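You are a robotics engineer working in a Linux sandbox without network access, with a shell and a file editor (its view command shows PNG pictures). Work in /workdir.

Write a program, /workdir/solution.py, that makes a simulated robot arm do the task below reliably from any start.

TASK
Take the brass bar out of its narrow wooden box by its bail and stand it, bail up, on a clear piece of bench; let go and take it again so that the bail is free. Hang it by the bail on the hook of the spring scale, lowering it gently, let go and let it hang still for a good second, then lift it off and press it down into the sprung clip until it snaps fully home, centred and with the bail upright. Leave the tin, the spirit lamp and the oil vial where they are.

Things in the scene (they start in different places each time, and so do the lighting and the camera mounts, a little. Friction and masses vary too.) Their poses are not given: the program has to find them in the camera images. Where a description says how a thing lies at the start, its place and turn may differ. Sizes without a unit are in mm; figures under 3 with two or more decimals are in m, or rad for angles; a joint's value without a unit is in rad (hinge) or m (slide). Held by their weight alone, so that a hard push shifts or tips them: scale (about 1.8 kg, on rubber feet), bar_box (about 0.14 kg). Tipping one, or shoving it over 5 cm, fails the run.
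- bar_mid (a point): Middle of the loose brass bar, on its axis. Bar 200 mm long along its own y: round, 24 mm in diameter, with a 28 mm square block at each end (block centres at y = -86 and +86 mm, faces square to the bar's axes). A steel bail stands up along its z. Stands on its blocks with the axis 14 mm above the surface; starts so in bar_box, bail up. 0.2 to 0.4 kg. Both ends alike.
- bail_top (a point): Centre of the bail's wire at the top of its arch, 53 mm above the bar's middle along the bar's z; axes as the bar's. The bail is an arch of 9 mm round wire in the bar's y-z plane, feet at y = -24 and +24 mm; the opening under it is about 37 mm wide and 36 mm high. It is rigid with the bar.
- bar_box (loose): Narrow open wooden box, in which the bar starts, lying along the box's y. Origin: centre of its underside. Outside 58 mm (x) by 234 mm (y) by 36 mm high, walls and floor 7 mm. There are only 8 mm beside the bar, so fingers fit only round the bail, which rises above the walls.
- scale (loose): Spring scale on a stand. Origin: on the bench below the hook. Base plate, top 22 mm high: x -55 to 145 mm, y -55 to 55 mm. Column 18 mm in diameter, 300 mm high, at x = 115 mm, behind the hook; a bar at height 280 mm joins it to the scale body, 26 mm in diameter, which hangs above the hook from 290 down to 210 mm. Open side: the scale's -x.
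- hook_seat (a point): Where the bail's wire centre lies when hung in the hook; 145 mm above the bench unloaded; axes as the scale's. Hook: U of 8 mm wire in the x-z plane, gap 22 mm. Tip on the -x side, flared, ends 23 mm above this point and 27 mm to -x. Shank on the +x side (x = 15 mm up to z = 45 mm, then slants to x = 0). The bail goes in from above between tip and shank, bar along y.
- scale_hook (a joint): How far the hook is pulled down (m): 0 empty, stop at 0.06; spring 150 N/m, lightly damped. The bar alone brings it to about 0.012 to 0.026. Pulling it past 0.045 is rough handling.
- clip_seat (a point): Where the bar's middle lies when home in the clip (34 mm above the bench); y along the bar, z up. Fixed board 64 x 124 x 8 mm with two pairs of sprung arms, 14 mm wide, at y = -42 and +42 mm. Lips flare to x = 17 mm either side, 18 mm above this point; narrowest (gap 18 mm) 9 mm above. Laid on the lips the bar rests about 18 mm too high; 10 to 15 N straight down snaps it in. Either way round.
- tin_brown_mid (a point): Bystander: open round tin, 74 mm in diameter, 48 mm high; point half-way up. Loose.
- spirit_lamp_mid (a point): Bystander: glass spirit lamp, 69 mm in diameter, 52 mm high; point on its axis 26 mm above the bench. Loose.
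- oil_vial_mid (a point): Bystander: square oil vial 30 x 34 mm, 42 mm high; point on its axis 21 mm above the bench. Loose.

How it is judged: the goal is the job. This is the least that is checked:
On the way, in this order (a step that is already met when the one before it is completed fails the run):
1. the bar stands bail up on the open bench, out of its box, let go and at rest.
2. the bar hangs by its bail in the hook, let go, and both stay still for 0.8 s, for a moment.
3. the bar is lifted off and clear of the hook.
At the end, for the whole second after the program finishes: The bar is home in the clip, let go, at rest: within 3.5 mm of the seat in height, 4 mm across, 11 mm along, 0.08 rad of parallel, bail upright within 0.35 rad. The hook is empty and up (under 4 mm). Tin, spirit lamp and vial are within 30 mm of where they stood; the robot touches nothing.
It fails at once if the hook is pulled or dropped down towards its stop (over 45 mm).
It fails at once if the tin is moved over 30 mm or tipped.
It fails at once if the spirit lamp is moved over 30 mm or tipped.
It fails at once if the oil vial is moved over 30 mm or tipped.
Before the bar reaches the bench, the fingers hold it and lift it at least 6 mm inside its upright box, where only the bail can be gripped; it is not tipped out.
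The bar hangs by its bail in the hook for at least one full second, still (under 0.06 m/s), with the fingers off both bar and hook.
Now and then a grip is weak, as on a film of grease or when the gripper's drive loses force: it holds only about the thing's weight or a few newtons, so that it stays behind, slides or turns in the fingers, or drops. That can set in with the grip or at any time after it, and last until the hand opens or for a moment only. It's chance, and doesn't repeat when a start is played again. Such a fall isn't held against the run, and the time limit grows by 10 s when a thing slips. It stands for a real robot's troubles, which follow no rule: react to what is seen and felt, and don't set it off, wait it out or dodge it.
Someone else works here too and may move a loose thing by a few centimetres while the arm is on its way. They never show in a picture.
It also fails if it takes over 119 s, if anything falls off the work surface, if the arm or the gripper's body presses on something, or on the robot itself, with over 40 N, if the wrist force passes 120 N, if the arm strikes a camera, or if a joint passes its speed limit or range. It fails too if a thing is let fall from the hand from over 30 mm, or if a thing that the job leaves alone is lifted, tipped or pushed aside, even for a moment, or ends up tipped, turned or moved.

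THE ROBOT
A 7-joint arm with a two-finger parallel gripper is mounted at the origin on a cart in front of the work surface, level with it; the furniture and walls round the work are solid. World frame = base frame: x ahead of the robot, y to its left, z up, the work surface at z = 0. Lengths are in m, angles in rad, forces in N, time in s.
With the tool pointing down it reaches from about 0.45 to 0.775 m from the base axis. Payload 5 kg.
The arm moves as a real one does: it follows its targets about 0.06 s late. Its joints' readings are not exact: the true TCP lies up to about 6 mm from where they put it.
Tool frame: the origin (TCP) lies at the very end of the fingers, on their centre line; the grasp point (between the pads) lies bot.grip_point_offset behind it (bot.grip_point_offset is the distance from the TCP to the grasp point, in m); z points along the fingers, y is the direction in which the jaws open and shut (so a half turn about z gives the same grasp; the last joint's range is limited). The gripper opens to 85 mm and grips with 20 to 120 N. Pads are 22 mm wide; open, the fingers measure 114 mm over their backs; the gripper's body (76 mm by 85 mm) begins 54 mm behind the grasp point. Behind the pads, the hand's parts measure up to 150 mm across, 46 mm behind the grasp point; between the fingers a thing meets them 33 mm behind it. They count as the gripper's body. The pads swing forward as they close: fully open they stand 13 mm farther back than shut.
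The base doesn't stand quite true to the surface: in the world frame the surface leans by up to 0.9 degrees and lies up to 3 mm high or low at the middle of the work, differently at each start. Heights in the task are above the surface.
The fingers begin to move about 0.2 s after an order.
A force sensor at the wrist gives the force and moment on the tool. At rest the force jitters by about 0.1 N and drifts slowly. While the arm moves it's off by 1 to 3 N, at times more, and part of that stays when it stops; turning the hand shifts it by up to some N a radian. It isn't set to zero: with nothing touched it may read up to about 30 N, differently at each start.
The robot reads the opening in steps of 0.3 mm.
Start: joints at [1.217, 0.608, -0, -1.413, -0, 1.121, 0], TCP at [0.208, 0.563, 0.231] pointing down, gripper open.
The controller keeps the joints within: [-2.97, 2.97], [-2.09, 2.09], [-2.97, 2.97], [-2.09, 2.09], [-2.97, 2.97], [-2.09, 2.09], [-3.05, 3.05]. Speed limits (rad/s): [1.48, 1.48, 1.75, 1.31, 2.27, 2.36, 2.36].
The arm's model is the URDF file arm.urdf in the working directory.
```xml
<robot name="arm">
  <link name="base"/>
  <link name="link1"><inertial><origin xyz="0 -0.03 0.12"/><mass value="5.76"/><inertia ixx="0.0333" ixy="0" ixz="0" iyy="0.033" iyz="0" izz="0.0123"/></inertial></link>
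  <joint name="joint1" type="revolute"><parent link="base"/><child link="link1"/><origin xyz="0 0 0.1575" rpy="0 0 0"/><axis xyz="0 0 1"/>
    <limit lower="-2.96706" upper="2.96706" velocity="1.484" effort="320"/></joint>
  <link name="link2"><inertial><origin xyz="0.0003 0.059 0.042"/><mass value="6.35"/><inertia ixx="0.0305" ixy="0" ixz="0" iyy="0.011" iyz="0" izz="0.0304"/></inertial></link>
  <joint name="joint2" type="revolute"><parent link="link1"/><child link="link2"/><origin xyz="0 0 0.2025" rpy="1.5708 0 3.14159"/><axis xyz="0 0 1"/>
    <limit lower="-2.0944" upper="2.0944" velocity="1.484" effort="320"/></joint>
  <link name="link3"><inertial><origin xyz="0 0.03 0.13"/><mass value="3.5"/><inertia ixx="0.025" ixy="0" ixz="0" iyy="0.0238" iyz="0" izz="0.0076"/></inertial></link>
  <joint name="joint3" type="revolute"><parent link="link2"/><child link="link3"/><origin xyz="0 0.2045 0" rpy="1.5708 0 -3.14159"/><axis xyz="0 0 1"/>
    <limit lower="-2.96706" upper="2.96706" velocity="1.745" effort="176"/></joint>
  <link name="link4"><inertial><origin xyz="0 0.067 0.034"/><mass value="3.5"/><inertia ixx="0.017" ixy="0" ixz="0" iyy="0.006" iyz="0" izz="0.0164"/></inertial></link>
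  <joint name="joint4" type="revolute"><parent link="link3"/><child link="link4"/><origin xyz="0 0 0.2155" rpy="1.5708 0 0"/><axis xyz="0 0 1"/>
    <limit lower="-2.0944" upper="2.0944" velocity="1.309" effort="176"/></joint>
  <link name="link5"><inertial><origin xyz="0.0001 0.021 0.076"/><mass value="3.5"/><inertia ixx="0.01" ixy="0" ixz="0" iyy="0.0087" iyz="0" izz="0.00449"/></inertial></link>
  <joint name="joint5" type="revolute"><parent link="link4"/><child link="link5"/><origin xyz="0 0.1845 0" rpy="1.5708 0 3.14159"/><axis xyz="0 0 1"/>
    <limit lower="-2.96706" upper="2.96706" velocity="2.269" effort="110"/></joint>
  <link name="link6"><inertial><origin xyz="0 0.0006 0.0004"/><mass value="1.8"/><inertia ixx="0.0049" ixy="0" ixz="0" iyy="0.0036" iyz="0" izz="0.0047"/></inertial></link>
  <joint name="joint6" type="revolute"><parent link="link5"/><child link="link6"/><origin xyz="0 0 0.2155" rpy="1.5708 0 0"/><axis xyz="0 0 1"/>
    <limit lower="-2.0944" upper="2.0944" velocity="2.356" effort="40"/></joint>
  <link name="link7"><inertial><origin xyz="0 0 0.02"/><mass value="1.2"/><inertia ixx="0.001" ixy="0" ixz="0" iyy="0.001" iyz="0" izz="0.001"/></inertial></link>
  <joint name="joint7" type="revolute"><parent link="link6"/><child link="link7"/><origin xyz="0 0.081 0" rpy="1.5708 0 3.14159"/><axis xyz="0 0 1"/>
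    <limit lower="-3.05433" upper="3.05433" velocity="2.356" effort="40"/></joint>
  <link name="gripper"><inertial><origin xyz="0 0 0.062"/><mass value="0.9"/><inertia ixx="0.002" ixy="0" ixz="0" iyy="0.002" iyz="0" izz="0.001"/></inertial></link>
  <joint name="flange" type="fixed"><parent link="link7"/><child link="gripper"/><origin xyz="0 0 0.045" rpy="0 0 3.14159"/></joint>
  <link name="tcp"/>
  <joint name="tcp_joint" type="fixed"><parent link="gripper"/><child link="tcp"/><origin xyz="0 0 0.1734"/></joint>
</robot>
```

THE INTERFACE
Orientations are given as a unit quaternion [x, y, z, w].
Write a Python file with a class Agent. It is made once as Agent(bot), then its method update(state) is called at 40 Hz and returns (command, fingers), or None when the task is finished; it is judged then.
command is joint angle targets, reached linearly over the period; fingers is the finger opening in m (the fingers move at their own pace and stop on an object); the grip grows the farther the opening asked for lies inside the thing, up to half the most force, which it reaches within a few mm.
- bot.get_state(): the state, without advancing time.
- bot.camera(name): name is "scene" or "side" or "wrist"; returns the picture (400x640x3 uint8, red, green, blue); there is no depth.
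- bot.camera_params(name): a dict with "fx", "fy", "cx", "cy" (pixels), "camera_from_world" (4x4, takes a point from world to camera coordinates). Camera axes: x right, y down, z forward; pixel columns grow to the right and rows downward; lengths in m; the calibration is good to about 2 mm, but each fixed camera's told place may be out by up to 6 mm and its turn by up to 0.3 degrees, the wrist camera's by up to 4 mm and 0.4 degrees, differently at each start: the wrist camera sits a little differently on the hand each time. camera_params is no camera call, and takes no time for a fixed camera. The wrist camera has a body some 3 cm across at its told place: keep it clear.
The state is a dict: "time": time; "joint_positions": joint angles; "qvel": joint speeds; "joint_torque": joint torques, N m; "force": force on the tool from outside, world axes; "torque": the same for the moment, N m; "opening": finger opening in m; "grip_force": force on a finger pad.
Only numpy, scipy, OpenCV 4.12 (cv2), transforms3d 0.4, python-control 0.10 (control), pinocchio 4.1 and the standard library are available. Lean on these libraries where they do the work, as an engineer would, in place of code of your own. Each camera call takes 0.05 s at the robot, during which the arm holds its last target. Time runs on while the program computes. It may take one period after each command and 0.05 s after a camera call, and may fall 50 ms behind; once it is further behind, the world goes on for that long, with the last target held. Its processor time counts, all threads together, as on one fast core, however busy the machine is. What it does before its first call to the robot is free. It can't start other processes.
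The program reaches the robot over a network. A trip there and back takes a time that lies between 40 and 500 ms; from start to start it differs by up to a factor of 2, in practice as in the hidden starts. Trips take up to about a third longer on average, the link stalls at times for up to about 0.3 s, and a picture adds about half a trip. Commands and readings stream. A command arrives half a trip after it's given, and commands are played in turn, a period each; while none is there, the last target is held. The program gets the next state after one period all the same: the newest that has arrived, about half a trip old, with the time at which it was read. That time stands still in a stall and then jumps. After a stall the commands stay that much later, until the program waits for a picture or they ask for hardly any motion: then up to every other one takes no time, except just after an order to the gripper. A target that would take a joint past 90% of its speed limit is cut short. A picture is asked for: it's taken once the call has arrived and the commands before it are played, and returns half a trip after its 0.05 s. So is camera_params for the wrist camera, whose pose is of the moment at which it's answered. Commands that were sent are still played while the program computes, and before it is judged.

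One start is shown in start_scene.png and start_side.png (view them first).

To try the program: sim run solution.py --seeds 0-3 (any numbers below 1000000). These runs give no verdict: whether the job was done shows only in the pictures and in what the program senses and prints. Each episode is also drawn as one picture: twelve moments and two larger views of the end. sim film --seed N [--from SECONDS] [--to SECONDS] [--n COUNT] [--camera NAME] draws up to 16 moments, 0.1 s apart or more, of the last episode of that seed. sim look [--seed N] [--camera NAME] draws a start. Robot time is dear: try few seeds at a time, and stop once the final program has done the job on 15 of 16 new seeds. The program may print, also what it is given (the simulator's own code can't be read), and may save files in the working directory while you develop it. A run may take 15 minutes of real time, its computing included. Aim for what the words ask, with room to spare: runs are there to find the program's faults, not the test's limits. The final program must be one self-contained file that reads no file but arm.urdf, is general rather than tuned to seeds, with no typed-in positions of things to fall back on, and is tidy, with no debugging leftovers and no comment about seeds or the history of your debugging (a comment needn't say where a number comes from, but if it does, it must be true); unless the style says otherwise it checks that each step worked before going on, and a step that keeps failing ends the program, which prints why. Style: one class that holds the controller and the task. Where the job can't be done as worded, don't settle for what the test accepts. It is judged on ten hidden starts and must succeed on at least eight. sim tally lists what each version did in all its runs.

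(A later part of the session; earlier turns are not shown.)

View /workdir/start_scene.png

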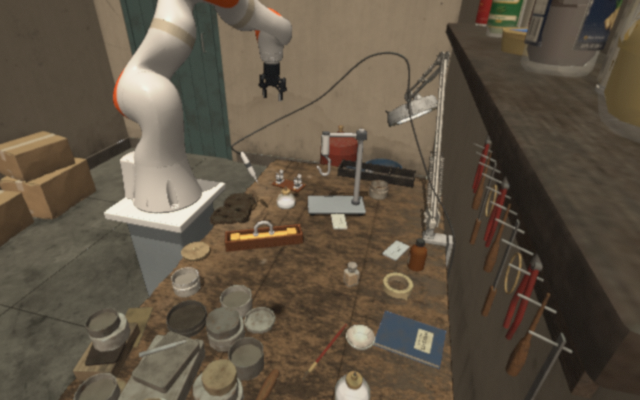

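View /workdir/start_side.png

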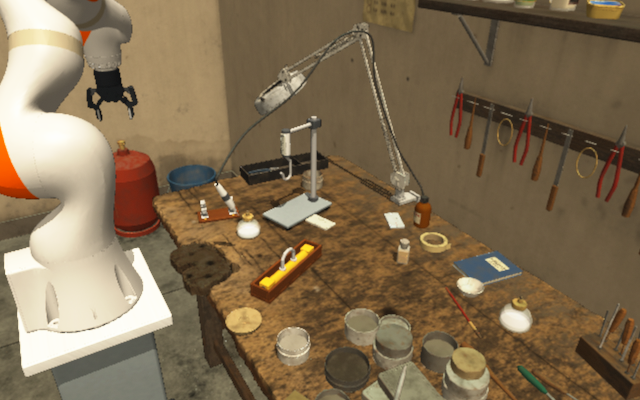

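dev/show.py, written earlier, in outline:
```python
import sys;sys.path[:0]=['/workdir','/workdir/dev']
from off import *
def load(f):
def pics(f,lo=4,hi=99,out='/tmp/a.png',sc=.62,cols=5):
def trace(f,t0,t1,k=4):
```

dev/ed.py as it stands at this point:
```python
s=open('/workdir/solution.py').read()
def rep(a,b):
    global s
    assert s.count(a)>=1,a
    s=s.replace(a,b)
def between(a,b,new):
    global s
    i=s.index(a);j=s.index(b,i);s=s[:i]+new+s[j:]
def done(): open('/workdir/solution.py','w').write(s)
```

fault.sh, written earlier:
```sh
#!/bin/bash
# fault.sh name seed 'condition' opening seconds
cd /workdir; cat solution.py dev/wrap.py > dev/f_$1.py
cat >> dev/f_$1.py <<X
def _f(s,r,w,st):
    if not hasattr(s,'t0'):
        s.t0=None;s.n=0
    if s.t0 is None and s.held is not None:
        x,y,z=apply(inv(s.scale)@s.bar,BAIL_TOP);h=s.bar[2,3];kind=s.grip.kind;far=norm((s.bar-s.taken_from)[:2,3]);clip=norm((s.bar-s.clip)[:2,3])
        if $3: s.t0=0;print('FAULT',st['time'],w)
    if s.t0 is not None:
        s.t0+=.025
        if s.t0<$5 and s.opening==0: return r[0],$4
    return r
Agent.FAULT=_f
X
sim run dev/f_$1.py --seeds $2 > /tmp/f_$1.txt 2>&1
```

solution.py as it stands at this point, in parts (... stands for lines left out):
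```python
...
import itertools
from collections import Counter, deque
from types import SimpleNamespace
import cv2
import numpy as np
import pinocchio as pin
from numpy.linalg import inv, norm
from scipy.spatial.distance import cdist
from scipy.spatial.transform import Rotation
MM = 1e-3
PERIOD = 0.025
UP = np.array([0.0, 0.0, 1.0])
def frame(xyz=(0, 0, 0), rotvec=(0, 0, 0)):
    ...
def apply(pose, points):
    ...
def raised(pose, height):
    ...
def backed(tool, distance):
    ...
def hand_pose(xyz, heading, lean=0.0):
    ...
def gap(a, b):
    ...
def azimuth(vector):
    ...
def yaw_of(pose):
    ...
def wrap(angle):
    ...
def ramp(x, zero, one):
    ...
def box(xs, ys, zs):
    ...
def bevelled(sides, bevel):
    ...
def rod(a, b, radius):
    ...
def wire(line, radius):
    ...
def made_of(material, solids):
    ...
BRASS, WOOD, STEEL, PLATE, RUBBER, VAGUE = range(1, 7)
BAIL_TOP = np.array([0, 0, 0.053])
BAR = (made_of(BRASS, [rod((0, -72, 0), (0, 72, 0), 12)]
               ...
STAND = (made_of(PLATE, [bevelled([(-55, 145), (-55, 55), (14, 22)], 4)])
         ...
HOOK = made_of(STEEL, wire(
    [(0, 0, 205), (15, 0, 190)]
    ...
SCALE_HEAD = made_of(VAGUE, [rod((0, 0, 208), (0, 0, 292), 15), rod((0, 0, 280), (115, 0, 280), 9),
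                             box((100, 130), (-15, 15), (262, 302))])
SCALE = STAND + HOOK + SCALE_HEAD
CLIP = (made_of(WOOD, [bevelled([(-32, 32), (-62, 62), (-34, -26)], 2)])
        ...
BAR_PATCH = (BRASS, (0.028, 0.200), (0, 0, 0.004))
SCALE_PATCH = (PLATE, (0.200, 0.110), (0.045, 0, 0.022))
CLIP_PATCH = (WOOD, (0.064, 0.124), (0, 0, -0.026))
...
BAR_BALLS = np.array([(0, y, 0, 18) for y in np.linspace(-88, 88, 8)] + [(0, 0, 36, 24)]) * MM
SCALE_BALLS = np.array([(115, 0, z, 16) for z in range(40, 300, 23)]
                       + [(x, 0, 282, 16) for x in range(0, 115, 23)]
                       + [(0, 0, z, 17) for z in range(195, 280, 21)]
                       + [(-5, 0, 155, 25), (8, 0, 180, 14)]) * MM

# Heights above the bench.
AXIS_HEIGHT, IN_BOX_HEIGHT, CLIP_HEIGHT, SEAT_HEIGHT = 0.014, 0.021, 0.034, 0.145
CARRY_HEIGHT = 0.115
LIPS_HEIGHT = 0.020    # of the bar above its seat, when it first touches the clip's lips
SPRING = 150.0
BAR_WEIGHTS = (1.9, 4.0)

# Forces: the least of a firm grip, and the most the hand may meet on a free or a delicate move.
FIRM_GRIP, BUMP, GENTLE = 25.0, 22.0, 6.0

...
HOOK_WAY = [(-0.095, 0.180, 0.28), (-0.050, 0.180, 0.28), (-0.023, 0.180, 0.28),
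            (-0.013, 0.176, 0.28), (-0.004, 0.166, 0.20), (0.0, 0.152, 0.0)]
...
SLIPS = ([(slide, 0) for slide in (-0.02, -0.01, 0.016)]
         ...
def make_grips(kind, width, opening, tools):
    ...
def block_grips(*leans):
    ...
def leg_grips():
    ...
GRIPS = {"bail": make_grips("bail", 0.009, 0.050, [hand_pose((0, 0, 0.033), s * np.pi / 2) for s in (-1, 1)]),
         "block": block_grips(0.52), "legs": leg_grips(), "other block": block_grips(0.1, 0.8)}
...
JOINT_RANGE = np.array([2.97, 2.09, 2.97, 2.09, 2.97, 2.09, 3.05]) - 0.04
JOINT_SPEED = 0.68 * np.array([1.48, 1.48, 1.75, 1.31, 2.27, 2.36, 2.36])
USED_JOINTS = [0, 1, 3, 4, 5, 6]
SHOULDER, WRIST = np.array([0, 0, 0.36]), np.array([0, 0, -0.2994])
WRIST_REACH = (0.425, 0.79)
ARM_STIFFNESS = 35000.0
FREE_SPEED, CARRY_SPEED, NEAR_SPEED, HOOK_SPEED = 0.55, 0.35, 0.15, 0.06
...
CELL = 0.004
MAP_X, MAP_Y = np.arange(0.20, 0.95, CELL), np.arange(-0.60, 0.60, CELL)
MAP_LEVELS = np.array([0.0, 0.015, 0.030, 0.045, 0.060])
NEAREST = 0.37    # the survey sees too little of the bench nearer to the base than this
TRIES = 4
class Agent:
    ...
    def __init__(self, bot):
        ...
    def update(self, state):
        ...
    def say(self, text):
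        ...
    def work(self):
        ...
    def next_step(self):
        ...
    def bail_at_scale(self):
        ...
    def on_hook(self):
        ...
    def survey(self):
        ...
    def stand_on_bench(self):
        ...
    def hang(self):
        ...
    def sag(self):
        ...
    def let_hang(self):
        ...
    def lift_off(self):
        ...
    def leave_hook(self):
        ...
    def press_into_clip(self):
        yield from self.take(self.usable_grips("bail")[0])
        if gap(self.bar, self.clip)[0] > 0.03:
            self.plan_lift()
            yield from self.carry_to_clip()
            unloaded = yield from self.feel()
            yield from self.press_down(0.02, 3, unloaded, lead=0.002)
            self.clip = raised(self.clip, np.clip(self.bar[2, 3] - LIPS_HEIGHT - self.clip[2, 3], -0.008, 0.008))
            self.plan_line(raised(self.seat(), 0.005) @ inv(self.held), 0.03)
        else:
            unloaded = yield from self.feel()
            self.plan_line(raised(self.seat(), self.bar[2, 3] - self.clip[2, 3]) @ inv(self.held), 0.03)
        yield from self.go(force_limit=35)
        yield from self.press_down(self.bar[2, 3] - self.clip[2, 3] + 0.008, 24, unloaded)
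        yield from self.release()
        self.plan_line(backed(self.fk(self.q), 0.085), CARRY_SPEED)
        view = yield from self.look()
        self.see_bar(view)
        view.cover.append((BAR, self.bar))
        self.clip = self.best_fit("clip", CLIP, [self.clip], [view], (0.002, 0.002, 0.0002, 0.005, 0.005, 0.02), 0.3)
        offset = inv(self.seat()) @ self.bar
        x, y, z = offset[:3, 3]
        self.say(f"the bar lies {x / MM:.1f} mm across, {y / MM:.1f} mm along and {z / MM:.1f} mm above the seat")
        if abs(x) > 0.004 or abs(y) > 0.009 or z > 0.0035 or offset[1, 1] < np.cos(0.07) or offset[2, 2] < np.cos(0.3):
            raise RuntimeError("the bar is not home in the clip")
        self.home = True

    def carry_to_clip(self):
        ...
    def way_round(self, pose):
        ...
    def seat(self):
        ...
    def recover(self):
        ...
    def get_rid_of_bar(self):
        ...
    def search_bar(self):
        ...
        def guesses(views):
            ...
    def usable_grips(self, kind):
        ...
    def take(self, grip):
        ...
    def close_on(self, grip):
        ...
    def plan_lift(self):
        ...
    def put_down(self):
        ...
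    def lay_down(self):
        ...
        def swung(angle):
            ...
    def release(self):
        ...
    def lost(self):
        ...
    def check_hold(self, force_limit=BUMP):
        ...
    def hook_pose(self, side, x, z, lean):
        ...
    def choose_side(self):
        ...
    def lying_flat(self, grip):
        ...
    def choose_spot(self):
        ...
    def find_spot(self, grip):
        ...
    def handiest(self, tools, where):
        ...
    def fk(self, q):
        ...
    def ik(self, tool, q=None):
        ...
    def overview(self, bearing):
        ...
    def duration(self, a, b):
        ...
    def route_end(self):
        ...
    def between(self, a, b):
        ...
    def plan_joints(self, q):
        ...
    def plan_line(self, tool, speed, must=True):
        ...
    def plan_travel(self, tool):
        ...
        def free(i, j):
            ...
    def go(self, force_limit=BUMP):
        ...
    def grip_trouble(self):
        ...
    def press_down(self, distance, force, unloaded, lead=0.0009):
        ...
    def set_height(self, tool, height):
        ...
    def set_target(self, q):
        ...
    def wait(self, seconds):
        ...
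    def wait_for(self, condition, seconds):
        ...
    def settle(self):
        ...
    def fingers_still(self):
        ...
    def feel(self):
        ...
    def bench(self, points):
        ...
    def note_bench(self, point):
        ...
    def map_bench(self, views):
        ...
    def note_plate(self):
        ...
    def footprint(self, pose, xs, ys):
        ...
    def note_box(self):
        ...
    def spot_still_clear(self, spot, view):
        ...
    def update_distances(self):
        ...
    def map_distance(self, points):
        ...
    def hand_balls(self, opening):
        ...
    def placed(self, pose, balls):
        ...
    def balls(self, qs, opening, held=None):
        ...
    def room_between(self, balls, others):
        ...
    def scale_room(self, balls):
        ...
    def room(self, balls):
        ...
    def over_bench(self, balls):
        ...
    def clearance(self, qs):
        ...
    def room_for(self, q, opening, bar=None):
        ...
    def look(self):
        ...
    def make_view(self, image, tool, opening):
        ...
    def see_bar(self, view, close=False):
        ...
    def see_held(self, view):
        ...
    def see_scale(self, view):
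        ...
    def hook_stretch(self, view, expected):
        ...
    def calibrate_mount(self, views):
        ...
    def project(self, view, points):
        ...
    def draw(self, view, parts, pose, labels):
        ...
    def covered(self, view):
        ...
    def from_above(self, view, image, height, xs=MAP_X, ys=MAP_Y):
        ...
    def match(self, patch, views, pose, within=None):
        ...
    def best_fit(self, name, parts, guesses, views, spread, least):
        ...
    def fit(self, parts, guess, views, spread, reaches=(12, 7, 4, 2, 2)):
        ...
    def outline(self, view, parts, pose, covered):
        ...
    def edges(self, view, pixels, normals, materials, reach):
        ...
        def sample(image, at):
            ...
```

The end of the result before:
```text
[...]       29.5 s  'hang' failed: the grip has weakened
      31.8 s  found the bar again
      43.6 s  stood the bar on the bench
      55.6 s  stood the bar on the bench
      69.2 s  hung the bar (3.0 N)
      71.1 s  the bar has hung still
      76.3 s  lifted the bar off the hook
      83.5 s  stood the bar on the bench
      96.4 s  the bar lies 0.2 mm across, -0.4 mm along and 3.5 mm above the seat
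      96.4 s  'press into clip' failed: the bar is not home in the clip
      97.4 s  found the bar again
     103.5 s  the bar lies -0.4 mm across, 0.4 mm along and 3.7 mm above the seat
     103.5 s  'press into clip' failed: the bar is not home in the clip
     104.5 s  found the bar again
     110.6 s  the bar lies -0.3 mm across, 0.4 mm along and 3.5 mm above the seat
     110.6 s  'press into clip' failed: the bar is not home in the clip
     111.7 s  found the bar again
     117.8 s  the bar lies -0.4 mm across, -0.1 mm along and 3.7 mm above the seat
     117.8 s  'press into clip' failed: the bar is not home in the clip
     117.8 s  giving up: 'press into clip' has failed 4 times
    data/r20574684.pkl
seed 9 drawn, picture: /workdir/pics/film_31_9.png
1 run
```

```bash
cd /workdir; python dev/show.py trace r20574684 89.5 96 6; python dev/show.py pics r20574684 30 38 | grep -v SCALE; cat > dev/clipstat.py <<'E'
import sys;sys.path.insert(0,'dev')
from show import *
for f in sorted(glob.glob('data/r*.pkl'))[5:]:
    d=pickle.load(open(f,'rb'));L=[l for l in d['L'] if l[3].startswith('press_into_clip/press_down') or l[3]=='press_into_clip/go']
    if not L: continue
    L=[l for l in L if l[0]['time']<L[0][0]['time']+8]
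    z=np.array([fk(l[0]['joint_positions'])[2,3] for l in L])*1e3;F=np.array([l[0]['force'][2] for l in L]);F-=F[:3].mean();zb=z[np.argmax(F>20)]
    v=[e[1].split('along and ')[1][:4] for e in d['EV'] if 'along and' in e[1]][:1]
    up=z>zb+6
    print(f,'start %.1f  1.8N %.1f  3N %.1f  5N %.1f peak %.1f at %.1f min %.1f'%(z[0]-zb,z[np.argmax(F>1.8)]-zb,z[np.argmax(F>3)]-zb,z[np.argmax(F>5)]-zb,F[up].max(),z[up][F[up].argmax()]-zb,F.min()),v)
E
python dev/clipstat.py
```

```text
89.51 [469.8 368.8 146. ] 145.9 [-11.2  -4.6  -9.9] [ 0.   -0.15 -0.21] 7.0 58 ss_into_clip/carry_to_clip/check_hold/go
89.94 [454.9 374.9 145.8] 145.8 [ -9.6  -5.5 -10.3] [-0.03  0.14 -0.21] 7.0 58 ss_into_clip/carry_to_clip/check_hold/go
90.09 [455.  374.9 145.8] 139.9 [ -9.6  -5.4 -10.5] [-0.01  0.14 -0.22] 7.0 58 ss_into_clip/carry_to_clip/check_hold/go
90.25 [452.6 362.2 143.3] 130.0 [-10.5   0.3  -9.3] [ 0.43 -0.   -0.21] 7.0 58 ss_into_clip/carry_to_clip/check_hold/go
90.39 [444.7 320.  135.6] 110.7 [-9.8 -5.5 -9.5] [-0.03  0.16 -0.21] 7.0 58 ss_into_clip/carry_to_clip/check_hold/go
90.54 [437.7 284.5 122.4] 96.4 [-11.1 -10.7  -7.7] [-0.39  0.26 -0.21] 7.0 58 ss_into_clip/carry_to_clip/check_hold/go
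90.69 [437.1 283.  101.6] 96.1 [ -8.7  -6.7 -12.5] [-0.03  0.1  -0.21] 7.0 58 press_into_clip/feel/settle/wait_for
91.12 [437.1 283.2  96. ] 96.1 [-10.   -5.4 -10.2] [-0.01  0.12 -0.22] 7.0 58 press_into_clip/feel/wait
91.27 [437.1 283.2  96. ] 95.3 [-10.   -5.4 -10.4] [-0.02  0.11 -0.21] 7.0 58 press_into_clip/press_down
91.42 [437.1 283.2  95.9] 94.0 [-9.5 -5.5 -9.6] [-0.01  0.13 -0.22] 7.0 58 press_into_clip/press_down
91.58 [437.1 283.2  94.5] 92.7 [ -9.6  -5.3 -10.2] [-0.02  0.12 -0.21] 7.0 58 press_into_clip/press_down
91.72 [437.1 283.2  93.4] 91.5 [ -9.8  -5.4 -10.1] [-0.02  0.12 -0.22] 7.0 58 press_into_clip/press_down
91.87 [437.1 283.2  92. ] 90.0 [ -9.9  -5.7 -10.3] [-0.02  0.12 -0.22] 7.0 58 press_into_clip/press_down
92.03 [437.1 283.2  90.6] 88.8 [ -9.8  -5.3 -10.2] [-0.02  0.12 -0.22] 7.0 58 press_into_clip/press_down
92.17 [437.1 283.2  89.4] 87.5 [-10.5  -5.3 -10.5] [-0.02  0.12 -0.22] 7.0 58 press_into_clip/press_down
92.32 [437.1 283.2  88. ] 86.1 [-10.1  -5.3 -10.2] [-0.02  0.11 -0.21] 7.0 58 press_into_clip/press_down
92.47 [437.1 283.2  86.8] 84.9 [-10.2  -5.2  -9.9] [ 0.04  0.1  -0.2 ] 7.0 58 press_into_clip/press_down
92.62 [437.2 283.2  85.6] 86.7 [-10.7  -5.   -1.6] [-0.07 -0.15 -0.2 ] 7.0 59 press_into_clip/press_down/wait
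92.77 [437.1 283.2  86. ] 85.9 [-9.9 -6.1 -6.6] [-0.01  0.08 -0.21] 7.0 59 press_into_clip/go
92.92 [437.1 283.2  86.6] 81.8 [-9.8 -5.6 -9.7] [ 0.04  0.14 -0.2 ] 7.0 59 press_into_clip/go
93.07 [437.4 283.3  84.3] 77.3 [-10.1  -5.2  -0.1] [-0.07  0.07 -0.2 ] 7.0 60 press_into_clip/go
93.21 [437.5 283.1  80.1] 73.0 [-10.   -5.3  -3.9] [-0.08  0.19 -0.22] 7.0 59 press_into_clip/go
93.37 [437.6 282.9  75.2] 71.7 [-10.   -6.   -8.8] [-0.04  0.2  -0.2 ] 7.0 59 press_into_clip/go
93.52 [437.5 282.8  71.8] 71.7 [ -9.7  -5.8 -13.8] [ 0.    0.17 -0.2 ] 7.0 58 ess_into_clip/press_down/settle/wait_for
93.67 [437.5 282.7  71.4] 71.0 [ -9.8  -5.7 -14.2] [-0.01  0.21 -0.2 ] 7.0 58 press_into_clip/press_down
93.83 [437.5 282.8  71.1] 70.4 [ -9.6  -5.4 -14.1] [-0.02  0.16 -0.21] 7.0 58 press_into_clip/press_down
93.97 [437.5 282.7  70.5] 69.7 [ -9.9  -5.6 -14.8] [-0.01  0.14 -0.19] 7.0 58 press_into_clip/press_down
94.12 [437.4 282.7  69.8] 69.0 [-10.   -5.5 -15.4] [-0.01  0.12 -0.19] 7.0 58 press_into_clip/press_down
94.27 [437.4 282.8  69.1] 68.4 [-10.   -5.6 -15.8] [-0.01  0.13 -0.19] 7.0 58 press_into_clip/press_down
94.42 [437.4 282.8  68.5] 67.7 [-10.3  -5.7 -11.9] [-0.09  0.17 -0.18] 7.0 59 press_into_clip/press_down
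94.57 [437.6 282.8  68. ] 67.3 [-9.9 -5.7 -8.7] [-0.04  0.17 -0.21] 7.0 59 press_into_clip/press_down
94.72 [437.8 283.1  67.7] 66.8 [-12.8  -4.5   9.3] [-0.16 -0.4  -0.2 ] 7.0 61 press_into_clip/press_down
94.87 [437.9 283.3  67.6] 67.9 [-13.6  -3.9  17.5] [-0.21 -0.69 -0.19] 7.0 62 press_into_clip/press_down/wait
95.02 [438.  283.5  67.5] 67.9 [-14.9  -2.9  26.9] [-0.21 -1.   -0.18] 7.0 63 press_into_clip/release/wait_for
95.17 [437.7 282.9  68. ] 67.9 [-10.1  -5.5  -7.1] [-0.02  0.14 -0.21] 7.0 59 press_into_clip/release/wait_for
95.32 [437.6 282.9  67.9] 67.9 [ -9.6  -5.8 -10. ] [-0.05  0.21 -0.22] 8.4 13 press_into_clip/release/wait_for
95.47 [437.7 282.9  67.9] 67.9 [-10.   -5.6  -7.2] [-0.03  0.16 -0.21] 30.1 0 press_into_clip/release/wait_for
95.62 [437.6 282.9  67.9] 71.7 [-9.8 -5.5 -7.2] [-0.03  0.16 -0.21] 49.7 0 press_into_clip/look/go
95.77 [437.7 282.9  67.9] 116.0 [-9.9 -5.7 -7.7] [-0.02  0.17 -0.21] 50.0 0 press_into_clip/look/go
95.92 [437.3 282.6  82.9] 151.9 [-11.6  -5.5 -11.9] [-0.03  0.17 -0.21] 50.0 0 press_into_clip/look/go
30 71.1 BAR 0.88 2 [602.1   3.3  70.2] d [ 0.   0.3 -0. ] [ 0.4 -0.  -0. ]
31 73.7 BAR 0.88 1 [601.7   4.4  97.5] d [-0.   0.2 -0.9] [-0.6  0.   0. ]
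32 76.3 BAR 0.85 1 [492.8  -9.7 127.3] d [-0.1 -0.1 -1.4] [-0.   0.   0.1]
32 76.3 HOOK 0.82 2 [601.7   3.1   0.5] d [-0.1 -0.1  1. ] [0. 0. 0.]
33 79.7 BAR 0.91 1 [680.2 184.1 110.4] d [-0.   0.   0.6] [-0.1  0.1  0.1]
34 85.0 BAR 0.95 2 [682.9 185.4  13. ] d [-2.7  1.8  2.9] [-0.   0.  -0.2]
35 86.0 BAR 0.95 2 [682.7 185.   13.3] d [0.4 0.1 0.3] [ 0. -0.  0.]
36 89.9 BAR 0.97 1 [454.9 375.  110. ] d [ 0.1 -0.1 -3. ] [-0.9  0.   0.1]
36 89.9 CLIP 0.98 1 [437.5 282.8  32.1] d [-4.6  2.3  0.2] [-0.   0.1 -0.6]
37 91.0 BAR 0.95 1 [437.6 282.7  59.9] d [ 0.1  0.2 -0.2] [ 1.2 -0.2 -0.1]
data/r19134712.pkl start 26.9  1.8N 20.0  3N 18.7  5N 18.4 peak 9.2 at 16.7 min -4.5 ['-2.6']
data/r19134874.pkl start 29.7  1.8N 18.8  3N 18.6  5N 17.9 peak 9.4 at 16.5 min -5.3 ['-1.4']
data/r19136432.pkl start 24.7  1.8N 20.1  3N 18.9  5N 18.1 peak 10.8 at 16.3 min -4.5 ['-2.7']
data/r19139271.pkl start 25.2  1.8N 20.4  3N 18.8  5N 18.4 peak 8.7 at 15.1 min -4.6 ['-2.8']
data/r19489334.pkl start 25.5  1.8N 19.1  3N 18.8  5N 17.8 peak 9.9 at 15.5 min -4.9 ['0.4 ']
data/r19614927.pkl start 25.7  1.8N 18.2  3N 18.2  5N 18.0 peak 11.3 at 16.7 min -5.1 ['1.2 ']
data/r19760509.pkl start 26.9  1.8N 19.4  3N 18.8  5N 17.9 peak 8.8 at 15.1 min -4.5 ['0.7 ']
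data/r19845342.pkl start 25.6  1.8N 19.5  3N 19.2  5N 18.2 peak 9.4 at 16.3 min -5.0 ['0.4 ']
data/r19914501.pkl start 27.5  1.8N 18.1  3N 18.1  5N 18.1 peak 11.6 at 17.0 min -5.2 ['1.7 ']
data/r20272554.pkl start 26.0  1.8N 18.2  3N 18.2  5N 18.1 peak 11.6 at 16.5 min -4.9 ['1.3 ']
data/r20362756.pkl start 27.6  1.8N 19.7  3N 19.4  5N 18.9 peak 7.9 at 14.9 min -3.4 ['-0.4']
data/r20574684.pkl start 28.3  1.8N 18.6  3N 18.4  5N 18.1 peak 10.3 at 16.6 min -5.5 ['3.5 ']
```

```bash
cd /workdir; cat > /tmp/e.py <<'E'
import sys;sys.path.insert(0,'dev')
from ed import *
rep("LIPS_HEIGHT = 0.020    # of the bar above its seat, when it first touches the clip's lips","LIPS_HEIGHT = 0.0185    # of the bar above its seat, when it lies on the clip's lips")
rep("press_down(0.02, 3, unloaded","press_down(0.02, 5, unloaded")
rep("z > 0.0035 or","z > 0.007 or")
rep("        if abs(x) > 0.004 or","        # Below the narrowest point, 9 mm up, the clip draws the bar home by itself.\n        if abs(x) > 0.004 or")
done()
E
python /tmp/e.py; sed -n '/^class Agent/,/-- moving/p' solution.py; dev/fault.sh A 16 "kind=='bail' and h>.085" .02 .4; cat /tmp/f_A.txt
```

```text
class Agent:
    """Each action is a generator that yields once per control period.

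    An action that did not work raises RuntimeError; `work` then finds the bar again and
    goes on from where it is.
    """

    def __init__(self, bot):
        self.model = pin.buildModelFromUrdf("arm.urdf")
        self.data = self.model.createData()
        self.tcp = self.model.getFrameId("tcp")

        self.bot = bot
        self.state = bot.get_state()
        self.recent = deque([self.state], maxlen=8)
        self.q = np.array(self.state["joint_positions"], float)
        self.opening = 0.085
        self.route = []

        camera = bot.camera_params("wrist")
        self.focal = np.array([camera["fx"], camera["fy"]])
        self.centre = np.array([camera["cx"], camera["cy"]])
        self.mount = inv(self.fk(self.q)) @ inv(camera["camera_from_world"])

        self.bar = self.scale = self.clip = None
        self.obstacles = self.distances = None
        self.bench_samples = []
        self.bench_point, self.bench_slope = np.zeros(3), np.zeros(2)
        self.grip = self.held = None    # the last grip taken; the bar's pose in the hand, if held
        self.firm = False               # whether the fingers have kept their force since closing
        self.taken_from = None
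        self.weight = np.mean(BAR_WEIGHTS)
        self.stood = self.weighed = self.home = False
        self.task = self.work()

    def update(self, state):
        self.state = state
        self.recent.append(state)
        try:
            next(self.task)
        except StopIteration:
            return None
        return self.q, self.opening

    def say(self, text):
        print(f"{self.state['time']:6.1f} s  {text}")

    # ------------------------------------------------------------------ the task

    def work(self):
        tries = Counter()
        trouble = None
        while not self.home:
            step = self.recover if trouble and self.distances is not None else self.next_step()
            name = step.__name__.replace("_", " ")
            tries[name] += 1
            if tries[name] > 2 * TRIES:
                self.say(f"giving up: '{name}' is needed again and again")
                return
            try:
                yield from step()
                trouble = None
            except RuntimeError as error:
                trouble, self.route = error, []
                tries[name, "failed"] += 1
                self.say(f"'{name}' failed: {trouble}")
                if tries[name, "failed"] == TRIES:
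                    self.say(f"giving up: '{name}' has failed {TRIES} times")
                    return
        self.say("done: the bar has been weighed and is home in the clip")

    def next_step(self):
        if self.distances is None:
            return self.survey
        if self.on_hook():
            return self.lift_off if self.weighed else self.let_hang
        if self.bar[2, 2] > 0.85:
            if self.weighed and self.usable_grips("bail"):
                return self.press_into_clip
            if self.stood and not self.weighed and self.usable_grips("block"):
                return self.hang
        return self.stand_on_bench

    def bail_at_scale(self):
        return apply(inv(self.scale) @ self.bar, BAIL_TOP)

    def on_hook(self):
        """A loose bar this high up near the hook can only be hanging, even if the scale has moved."""
        x, y, z = self.bail_at_scale()
        return np.hypot(x, y) < (0.06 if self.held is None else 0.022) and z > 0.1

    def survey(self):
        """Sweeps over the bench; finds the things and the free space."""
        self.opening = 0.085
        views = []
        for bearing in (0.5, 0.17, -0.16, -0.49):
            self.plan_joints(self.ik(self.overview(bearing)))
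            views.append((yield from self.look()))
        self.calibrate_mount(views)

        rough = (0.01, 0.01, 0.01, 0.015, 0.015, 0.1)
        guess = self.match(SCALE_PATCH, views, frame())
        turned = guess @ frame((2 * SCALE_PATCH[2][0], 0, 0), np.pi * UP)
        self.scale = self.best_fit("scale", SCALE, [guess, turned], views, rough, 0.35)
        for view in views:
            view.cover.append((SCALE, self.scale))
        guess = self.match(BAR_PATCH, views, frame(IN_BOX_HEIGHT * UP))
        self.bar = self.best_fit("bar", BAR, [guess], views, rough, 0.3)
        box_outline = made_of(VAGUE, [box((-38, 38), (-128, 128), (-21, 15))])
        outside_box = [SimpleNamespace(**{**vars(v), "cover": v.cover + [(box_outline, self.bar)]}) for v in views]
        guess = self.match(CLIP_PATCH, outside_box, frame(CLIP_HEIGHT * UP))
        self.clip = self.best_fit("clip", CLIP, [guess], views, rough, 0.3)

        # Heights found from so far up are worse than the known ones.
        self.scale, self.bar, self.clip = (
            frame((*pose[:2, 3], height), yaw_of(pose) * UP)
            for pose, height in ((self.scale, 0), (self.bar, IN_BOX_HEIGHT), (self.clip, CLIP_HEIGHT)))
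        self.map_bench(views)
        self.say("found the bar, the scale and the clip")

    def stand_on_bench(self):
        """Moves the bar from the box, or from where it fell, to a clear piece of bench."""
        options = (grip for kind in ("bail", "legs", "block", "other block") for grip in self.usable_grips(kind))
        grip = next((grip for grip in options if self.find_spot(grip) is not None), None)
        if grip is None:
            raise RuntimeError("no grip both gets at the bar and can put it on clear bench")
        yield from self.take(grip)
        self.plan_lift()
        yield from self.put_down()

    def hang(self):
        yield from self.take(self.usable_grips("block")[0])
        self.plan_lift()
        side = self.choose_side()
        for stop in HOOK_WAY[:2]:
            for _ in range(TRIES):
                self.plan_travel(self.hook_pose(side, *stop))
                view = yield from self.check_hold()
                if self.see_scale(view) < 0.012:
                    break
            else:
                raise RuntimeError("the scale does not stay in place")
        for stop in HOOK_WAY[1:]:
            self.plan_line(self.hook_pose(side, *stop), HOOK_SPEED)
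        if self.see_scale((yield from self.check_hold(GENTLE))) > 0.008:
            raise RuntimeError("the scale has moved")
        loaded = yield from self.feel()
        self.plan_line(self.hook_pose(side, 0, SEAT_HEIGHT - self.sag() + 0.003, 0), 0.025)
        view = yield from self.check_hold(GENTLE)
        if self.hook_stretch(view, self.sag()) < 0.4 * self.sag():
            raise RuntimeError("the hook has not taken the bar")
        # Let go only when the spring carries the whole weight, so that the bar does not bounce.
        still_carried = self.weight - ((yield from self.feel()) - loaded)[2]
        self.plan_line(raised(self.fk(self.q), -np.clip(still_carried / SPRING, -0.003, 0.007)), 0.025)
        yield from self.go()
        yield from self.release()
        self.say(f"hung the bar ({self.weight:.1f} N)")

    def sag(self):
        """How far the bar's weight draws the hook down."""
        return self.weight / SPRING

    def let_hang(self):
        """Watches the bar until it has hung still for a good second."""
        calm = []
        deadline = self.state["time"] + 10
        while len(calm) < 3 or calm[-1][0] - calm[0][0] < 1.3:
            if self.state["time"] > deadline:
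                raise RuntimeError("the bar keeps swinging")
            yield from self.wait(0.15)
            self.see_bar((yield from self.look()))
            if not self.on_hook():
                raise RuntimeError("the bar is not in the hook")
            marks = apply(self.bar, [(0, 0, 0), BAIL_TOP])
            while any(norm(marks - seen, axis=1).max() > 0.003 for _, seen in calm):
                calm.pop(0)
            calm.append((self.state["time"], marks))
        self.weighed = True
        self.say("the bar has hung still")

    def lift_off(self):
        options = self.usable_grips("block")
        if not options:
            raise RuntimeError("the hand cannot get at the hanging bar")
        if gap(self.fk(self.q), self.bar @ options[0].tool)[0] < 0.015:
            yield from self.close_on(options[0])
        else:
            yield from self.take(options[0])
        # The hanging bar shows where the hook is now.
        self.scale = self.scale @ frame((*self.bail_at_scale()[:2], 0))
        yield from self.leave_hook()
        self.say("lifted the bar off the hook")
        yield from self.put_down()

    def leave_hook(self):
        side = self.way_round(self.scale)
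        self.plan_line(self.hook_pose(side, *HOOK_WAY[-1]), 0.04)
        self.see_scale((yield from self.check_hold()))
        for stop in HOOK_WAY[:0:-1]:
            self.plan_line(self.hook_pose(side, *stop), HOOK_SPEED)
        yield from self.go(GENTLE)
        self.plan_line(self.hook_pose(side, *HOOK_WAY[0]), NEAR_SPEED)
        view = yield from self.check_hold()
        if self.hook_stretch(view, 0.013) > 0.004:
            raise RuntimeError("the hook has not come up")

    def press_into_clip(self):
        yield from self.take(self.usable_grips("bail")[0])
        if gap(self.bar, self.clip)[0] > 0.03:
            self.plan_lift()
            yield from self.carry_to_clip()
            unloaded = yield from self.feel()
            yield from self.press_down(0.02, 5, unloaded, lead=0.002)
            self.clip = raised(self.clip, np.clip(self.bar[2, 3] - LIPS_HEIGHT - self.clip[2, 3], -0.008, 0.008))
            self.plan_line(raised(self.seat(), 0.005) @ inv(self.held), 0.03)
        else:
            unloaded = yield from self.feel()
            self.plan_line(raised(self.seat(), self.bar[2, 3] - self.clip[2, 3]) @ inv(self.held), 0.03)
        yield from self.go(force_limit=35)
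        yield from self.press_down(self.bar[2, 3] - self.clip[2, 3] + 0.008, 24, unloaded)
        yield from self.release()
        self.plan_line(backed(self.fk(self.q), 0.085), CARRY_SPEED)
        view = yield from self.look()
        self.see_bar(view)
        view.cover.append((BAR, self.bar))
        self.clip = self.best_fit("clip", CLIP, [self.clip], [view], (0.002, 0.002, 0.0002, 0.005, 0.005, 0.02), 0.3)
        offset = inv(self.seat()) @ self.bar
        x, y, z = offset[:3, 3]
        self.say(f"the bar lies {x / MM:.1f} mm across, {y / MM:.1f} mm along and {z / MM:.1f} mm above the seat")
        # Below the narrowest point, 9 mm up, the clip draws the bar home by itself.
        if abs(x) > 0.004 or abs(y) > 0.009 or z > 0.007 or offset[1, 1] < np.cos(0.07) or offset[2, 2] < np.cos(0.3):
            raise RuntimeError("the bar is not home in the clip")
        self.home = True

    def carry_to_clip(self):
        """Looks at the clip from beside it, where the bar does not hide it, then moves over it."""
        height = CARRY_HEIGHT - CLIP_HEIGHT
        self.clip = raised(self.clip, self.bench(self.clip[:3, 3]) + CLIP_HEIGHT - self.clip[2, 3])
        lookouts = [self.clip @ frame((x, 0, height), turn * UP) @ inv(self.held) @ frame((-0.03, 0, 0))
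                    for turn in (0, np.pi) for x in (-0.085, 0.085)]
        self.plan_travel(self.handiest(lookouts, "over the clip"))
        view = yield from self.check_hold()
        self.clip = self.best_fit("clip", CLIP, [self.clip], [view], (0.01, 0.01, 0.0007, 0.01, 0.01, 0.05), 0.45)
        self.plan_line(raised(self.seat(), height - 0.02) @ inv(self.held), CARRY_SPEED)
        self.plan_line(raised(self.seat(), 0.028) @ inv(self.held), NEAR_SPEED)
        yield from self.check_hold()

    def way_round(self, pose):
        """The half turn, or none, that brings `pose` nearest to how the bar lies."""
        return 0.0 if self.bar[:3, 1] @ pose[:3, 1] > 0 else np.pi

    def seat(self):
        return self.clip @ frame(rotvec=self.way_round(self.clip) * UP)

    def recover(self):
        """Gets the hand empty and clear, then finds the bar."""
        yield from self.settle()
        view = (yield from self.look()) if self.held is not None and not self.lost() else None
        if view and not self.lost():
            self.see_held(view)
            yield from self.get_rid_of_bar()
        elif self.opening == 0:
            yield from self.release()
        if not self.route:
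            self.plan_line(backed(self.fk(self.q), 0.07), NEAR_SPEED, must=False)
        yield from self.search_bar()

    def get_rid_of_bar(self):
        """Lets go of a bar that is still in the fingers, once something carries it."""
        self.firm = False
        if self.on_hook():
            side = self.way_round(self.scale)
            x, _, z = self.bail_at_scale()
            for stop in HOOK_WAY:
                if stop[0] > x and stop[1] < z:
                    self.plan_line(self.hook_pose(side, *stop), HOOK_SPEED, must=False)
            self.plan_line(self.hook_pose(side, 0, SEAT_HEIGHT - self.sag(), 0), 0.04, must=False)
            yield from self.go(GENTLE)
            view = yield from self.look()
            view.cover.append((BAR, self.bar))
            if self.hook_stretch(view, self.sag()) > 0.4 * self.sag():
                yield from self.release()
                return
        x, y, z = self.bail_at_scale()
        if abs(x) < 0.07 and abs(y) < 0.08 and z > 0.1:
            self.plan_line(frame(self.scale[:3, 0] * (HOOK_WAY[0][0] - x)) @ self.fk(self.q), HOOK_SPEED)
            yield from self.check_hold(2 * GENTLE)
        if self.grip.kind == "block" and self.bar[2, 1] * np.sign(self.grip.tool[1, 3]) > 0.15:
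            yield from self.lay_down()
            return
        for rest in (self.taken_from, raised(self.clip, LIPS_HEIGHT)):
            offset = (self.bar - rest)[:3, 3]
            if norm(offset[:2]) < 0.008:
                self.plan_line(raised(self.fk(self.q), min(0.003 - offset[2], 0)), 0.08)
                yield from self.go()
                yield from self.release()
                return
        yield from self.put_down()

    def search_bar(self):
        """Finds the bar, lying any way up: from where the hand is, or else in two views from above."""
        loose = (0.02, 0.02, 0.02, 0.2, 0.4, 0.1)
        rolls = [frame(rotvec=(0, roll, 0)) for roll in (0, -1.0, 1.0, -1.6, 1.6, -2.2, 2.2)]

        def guesses(views):
            places = [self.match(BAR_PATCH, views, frame(height * UP)) for height in (0.018, 0.04, 0.075)]
            return [place @ roll for place in places for roll in rolls]

        views = [(yield from self.look())]
        try:
            self.bar = self.best_fit("bar", BAR, [self.bar] + guesses(views), views, loose, 0.72)
        except RuntimeError:
            self.opening = 0.085
            bearing = azimuth(self.bar[:3, 3])
            views = []
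            for offset in np.array([0.15, -0.15]) * (1 if self.q[0] > bearing else -1):
                self.plan_travel(self.overview(bearing + offset))
                views.append((yield from self.look()))
                views[-1].cover.append((SCALE_HEAD + STAND[2:], self.scale))
            self.bar = self.best_fit("bar", BAR, guesses(views), views, loose, 0.4)
        self.say("found the bar again")

    # ------------------------------------------------------------------ handling the bar

    def usable_grips(self, kind):
        """The grips of this kind that can be taken on the bar as it lies, the best first."""
        options = []
        for grip in GRIPS[kind]:
            tool = self.bar @ grip.tool
            tips = apply(tool, box((-11, 11), (-grip.opening / MM / 2 - 7, grip.opening / MM / 2 + 7), (-5,)))
            if tool[2, 2] > -0.5 or abs(tool[2, 1]) > 0.72 or np.any(tips[:, 2] < self.bench(tips) - 0.002):
                continue
            q, above = self.ik(tool), self.ik(backed(tool, 0.085))
            if q is None or above is None:
                continue
            room = min(self.room_for(q, grip.opening), self.room_for(above, grip.opening))
            if room > -0.008:
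                options.append((self.duration(self.q, q) + 60 * max(0.015 - room, 0) + 2 * abs(tool[2, 1]), grip))
        return [grip for _, grip in sorted(options, key=lambda option: option[0])]

    def take(self, grip):
        """Approaches in two stages, looking at each in case the bar has been moved."""
        self.opening = grip.opening
        for _ in range(TRIES):
            self.plan_travel(backed(self.bar @ grip.tool, 0.09))
            if self.see_bar((yield from self.look())) > 0.02:
                continue
            self.plan_line(backed(self.bar @ grip.tool, 0.036), NEAR_SPEED)
            if self.see_bar((yield from self.look()), close=True) < 0.008:
                break
            self.plan_line(backed(self.fk(self.q), 0.04), NEAR_SPEED)
        else:
            raise RuntimeError("the bar does not stay in place")
        if not self.bench_samples:
            self.note_box()
        yield from self.close_on(grip)

    def close_on(self, grip):
        self.grip = grip
        self.plan_line(self.bar @ grip.tool, 0.08)
        yield from self.go()
        yield from self.settle()
        self.opening = 0.0
        yield from self.wait_for(lambda: self.state["opening"] < grip.width + 0.006 and self.fingers_still(), 2.5)
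        if abs(self.state["opening"] - grip.width) > 0.004:
            raise RuntimeError(f"the fingers stopped at {self.state['opening'] / MM:.0f} mm on the {grip.kind}")
        if self.state["grip_force"] < FIRM_GRIP:
            raise RuntimeError("the grip is weak")
        self.held, self.firm, self.taken_from = inv(grip.tool), True, self.bar

    def plan_lift(self):
        """Up to carrying height; from under the hook, out to the scale's open side first."""
        tool = self.fk(self.q)
        low = raised(tool, 0.025)
        high = raised(tool, max(CARRY_HEIGHT + self.bench(tool[:3, 3]) - self.bar[2, 3], 0.025))
        self.plan_line(raised(tool, 0.012), 0.05)
        begun, options = self.route, []
        for distance in (0, 0.03, 0.06, 0.09, 0.12):
            out = frame(-distance * self.scale[:3, 0])
            self.route = list(begun)
            for stop in (low, out @ low, out @ high):
                self.plan_line(stop, NEAR_SPEED if distance else 0.2, must=False)
            room = self.scale_room(self.balls([q for q, _ in self.route], self.grip.width, self.held))
            options.append((min(room.min(), room[-1].min() - 0.01), self.route))
            if options[-1][0] > 0.008:
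                break
        self.route = max(options, key=lambda option: option[0])[1]

    def put_down(self):
        """Stands the bar on clear bench, placed so that the next grip can be taken."""
        for _ in range(TRIES):
            spot = self.choose_spot()
            self.plan_travel(raised(spot, CARRY_HEIGHT - AXIS_HEIGHT) @ self.grip.tool)
            view = yield from self.check_hold()
            if self.spot_still_clear(spot, view):
                break
        else:
            raise RuntimeError("no piece of bench stays clear")
        tool = spot @ inv(self.held)
        doubt = 0.004 + 0.015 * norm(self.bench_samples - spot[:3, 3], axis=1).min()
        self.plan_line(raised(tool, 0.02), 0.2)
        self.plan_line(raised(tool, doubt), 0.06)
        yield from self.go()
        loaded = yield from self.feel()
        yield from self.press_down(doubt + 0.012, 6.5, loaded)
        yield from self.release()
        self.weight = np.clip((yield from self.feel())[2] - loaded[2], *BAR_WEIGHTS)
        self.note_bench(self.bar[:3, 3] - AXIS_HEIGHT * UP)
        self.plan_line(backed(self.fk(self.q), 0.06), CARRY_SPEED, must=False)
        self.stood = self.stood or self.bar[2, 2] > 0.85
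        self.say("stood the bar on the bench")

    def lay_down(self):
        """Lays a bar that has swung down in the block grip flat again, about its low end."""
        end = np.array([0, -np.sign(self.grip.tool[1, 3]) * 0.1, 0])
        pitch = np.arcsin(abs(self.bar[2, 1]))
        low = apply(self.bar, end)
        flat = frame(rotvec=yaw_of(self.bar) * UP) @ self.lying_flat(self.grip)
        flat[:3, 3] = np.r_[low[:2], self.bench(low) + AXIS_HEIGHT] - flat[:3, :3] @ end

        def swung(angle):
            shift = 0.184 * (np.sin(angle) * UP + (1 - np.cos(angle)) * flat[:3, :3] @ end / norm(end))
            return frame(shift) @ flat @ self.grip.tool

        q = self.ik(flat @ self.grip.tool)
        if q is None or self.room_for(q, self.grip.opening, flat) < -0.004:
            flat = self.choose_spot()
            self.plan_line(raised(self.fk(self.q), max(0.09 - low[2], 0)), NEAR_SPEED)
            self.plan_travel(raised(swung(pitch), 0.08))
            yield from self.check_hold()
        for angle in np.linspace(pitch, 0.05, 6):
            self.plan_line(swung(angle), 0.08)
        yield from self.go()
        self.held = inv(self.grip.tool)
        yield from self.press_down(0.025, 12, (yield from self.feel()))
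        yield from self.release()

    def release(self):
        self.opening = self.grip.opening
        self.held = None
        yield from self.wait_for(lambda: self.state["opening"] > self.opening - 0.012, 2.5)
        if self.state["opening"] < self.opening - 0.015:
            raise RuntimeError("the fingers do not open")

    def lost(self):
        opening = self.state["opening"]
        return opening < 0.003 or (opening < self.grip.width - 0.005 and self.state["grip_force"] < 2)

    def check_hold(self, force_limit=BUMP):
        """Goes the planned way, then measures how the bar sits in the fingers."""
        yield from self.go(force_limit)
        view = yield from self.look()
        before = self.held
        self.see_held(view)
        shift, turn = gap(self.held, before)
        if shift > 0.012 or turn > 0.15:
            raise RuntimeError("the bar has slipped in the fingers")
        view.cover.append((BAR, self.bar))
        return view

    def hook_pose(self, side, x, z, lean):
        """The tool pose that puts the bail's wire at (x, z) in the scale's frame."""
        return self.scale @ frame((x, 0, z), (0, lean, 0)) @ frame(-BAIL_TOP, side * UP) @ inv(self.held)

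    def choose_side(self):
        options = []
        for side in (0.0, np.pi):
            way = [self.ik(self.hook_pose(side, *stop)) for stop in HOOK_WAY + [(0, SEAT_HEIGHT - 0.026, 0)]]
            if all(q is not None for q in way):
                room = min(self.room_for(q, self.grip.opening) for q in way)
                options.append((self.duration(self.q, way[0]) + 100 * max(0.02 - room, 0), side))
        if not options:
            raise RuntimeError("the hook is out of reach")
        return min(options)[1]

    def lying_flat(self, grip):
        """The way up that this grip can lay the bar: upright if it can."""
        rolls = [frame(rotvec=(0, roll, 0)) for roll in (0, np.pi / 2, -np.pi / 2, np.pi)]
        return next(roll for roll in rolls if (roll @ grip.tool)[2, 2] < -0.3)

    def choose_spot(self):
        spot = self.find_spot(self.grip)
        if spot is None:
            raise RuntimeError("there is no clear piece of bench within reach")
        return spot

    def find_spot(self, grip):
        """The bar's pose on the bench that leaves room for this grip and the next, with least travel."""
        roll = self.lying_flat(grip)
        kind = "legs" if roll[2, 2] < 0.5 else "bail" if self.weighed else "block"
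        goal = raised(self.clip, 0.08) if self.weighed else self.scale @ frame((HOOK_WAY[0][0], 0, 0.127))
        x, y = np.meshgrid(MAP_X[::4], MAP_Y[::4])
        places = np.c_[x.ravel(), y.ravel(), np.zeros(x.size)]
        places = places[self.map_distance(places) > 0.035]
        places[:, 2] = self.bench(places) + AXIS_HEIGHT
        detour = norm(places - self.bar[:3, 3], axis=1) + norm(places - goal[:3, 3], axis=1)
        options = []
        for yaw, then in itertools.product(np.linspace(0, 2 * np.pi, 24, endpoint=False), GRIPS[kind]):
            lying = frame(rotvec=yaw * UP) @ roll
            if (lying @ then.tool)[2, 2] > -0.6:
                continue
            usable = np.ones(len(places), bool)
            for tool in (lying @ grip.tool, lying @ then.tool):
                reach = norm(places + apply(tool, WRIST) - SHOULDER, axis=1)
                usable &= (reach > WRIST_REACH[0] + 0.02) & (reach < WRIST_REACH[1] - 0.02)
            balls = [self.placed(lying, BAR_BALLS)]
            balls += [self.placed(lying @ g.tool, self.hand_balls(g.opening)) for g in (grip, then)]
            balls = np.vstack(balls)
            balls = balls[balls[:, 2] - balls[:, 3] < 0.1]
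            room = (self.map_distance(places[usable, None] + balls[:, :3]) - balls[:, 3]).min(axis=1, initial=1)
            cost = 2 * detour[usable] + 80 * np.maximum(0.035 - room, 0)
            options += [(cost[i], frame(places[usable][i]) @ lying, then) for i in np.argsort(cost)[:3] if room[i] > 0.012]
        best = []
        for cost, spot, then in sorted(options, key=lambda option: option[0]):
            tools = [spot @ grip.tool, raised(spot, 0.1) @ grip.tool, spot @ then.tool, backed(spot @ then.tool, 0.09)]
            qs = [self.ik(tool) for tool in tools]
            if all(q is not None for q in qs) and self.scale_room(self.balls(qs, then.opening)).min() > 0.03:
                onward = [self.ik(goal @ frame(rotvec=turn * UP) @ then.tool) for turn in (0, np.pi)]
                carry = min([self.duration(qs[3], q) for q in onward if q is not None], default=0)
                carry += self.duration(self.q, qs[1])
                best.append((cost + 2 * carry + self.duration(qs[1], qs[3]), spot))
            if len(best) == 60:
                break
        return min(best, key=lambda option: option[0])[1] if best else None

    def handiest(self, tools, where):
        """The reachable tool pose that is quickest to get to and has room."""
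        options = []
        for tool in tools:
            q = self.ik(tool)
            if q is not None:
                room = self.clearance([q])
                options.append((self.duration(self.q, q) + 100 * max(0.02 - room, 0), tool))
        if not options:
            raise RuntimeError(f"the arm cannot reach {where}")
        return min(options, key=lambda option: option[0])[1]

    # ------------------------------------------------------------------ moving
seed 16: ran (57.82 s, 2.3 s of it while the program computed)
  peaks (forces smoothed over 0.04 s; joint_speed as a share of its limit): {'wrist_N': 12.6, 'joint_speed': 0.69}; upsets: ['scale was moved 20 mm at 7.6 s']
  printed:
       4.3 s  found the bar, the scale and the clip
    FAULT 9.5333 stand_on_bench/put_down/check_hold/go
      10.0 s  'stand on bench' failed: the grip has weakened
      12.3 s  found the bar again
      25.1 s  stood the bar on the bench
      40.2 s  hung the bar (3.3 N)
      42.1 s  the bar has hung still
      47.4 s  lifted the bar off the hook
      52.4 s  'lift off' failed: a straight move leaves the arm's reach
      53.4 s  'recover' failed: a straight move leaves the arm's reach
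      54.4 s  'recover' failed: a straight move leaves the arm's reach
      55.4 s  'recover' failed: a straight move leaves the arm's reach
      56.4 s  'recover' failed: a straight move leaves the arm's reach
      56.4 s  giving up: 'recover' has failed 4 times
    data/r20669511.pkl
seed 16 drawn, picture: /workdir/pics/film_32_16.png
1 run
```

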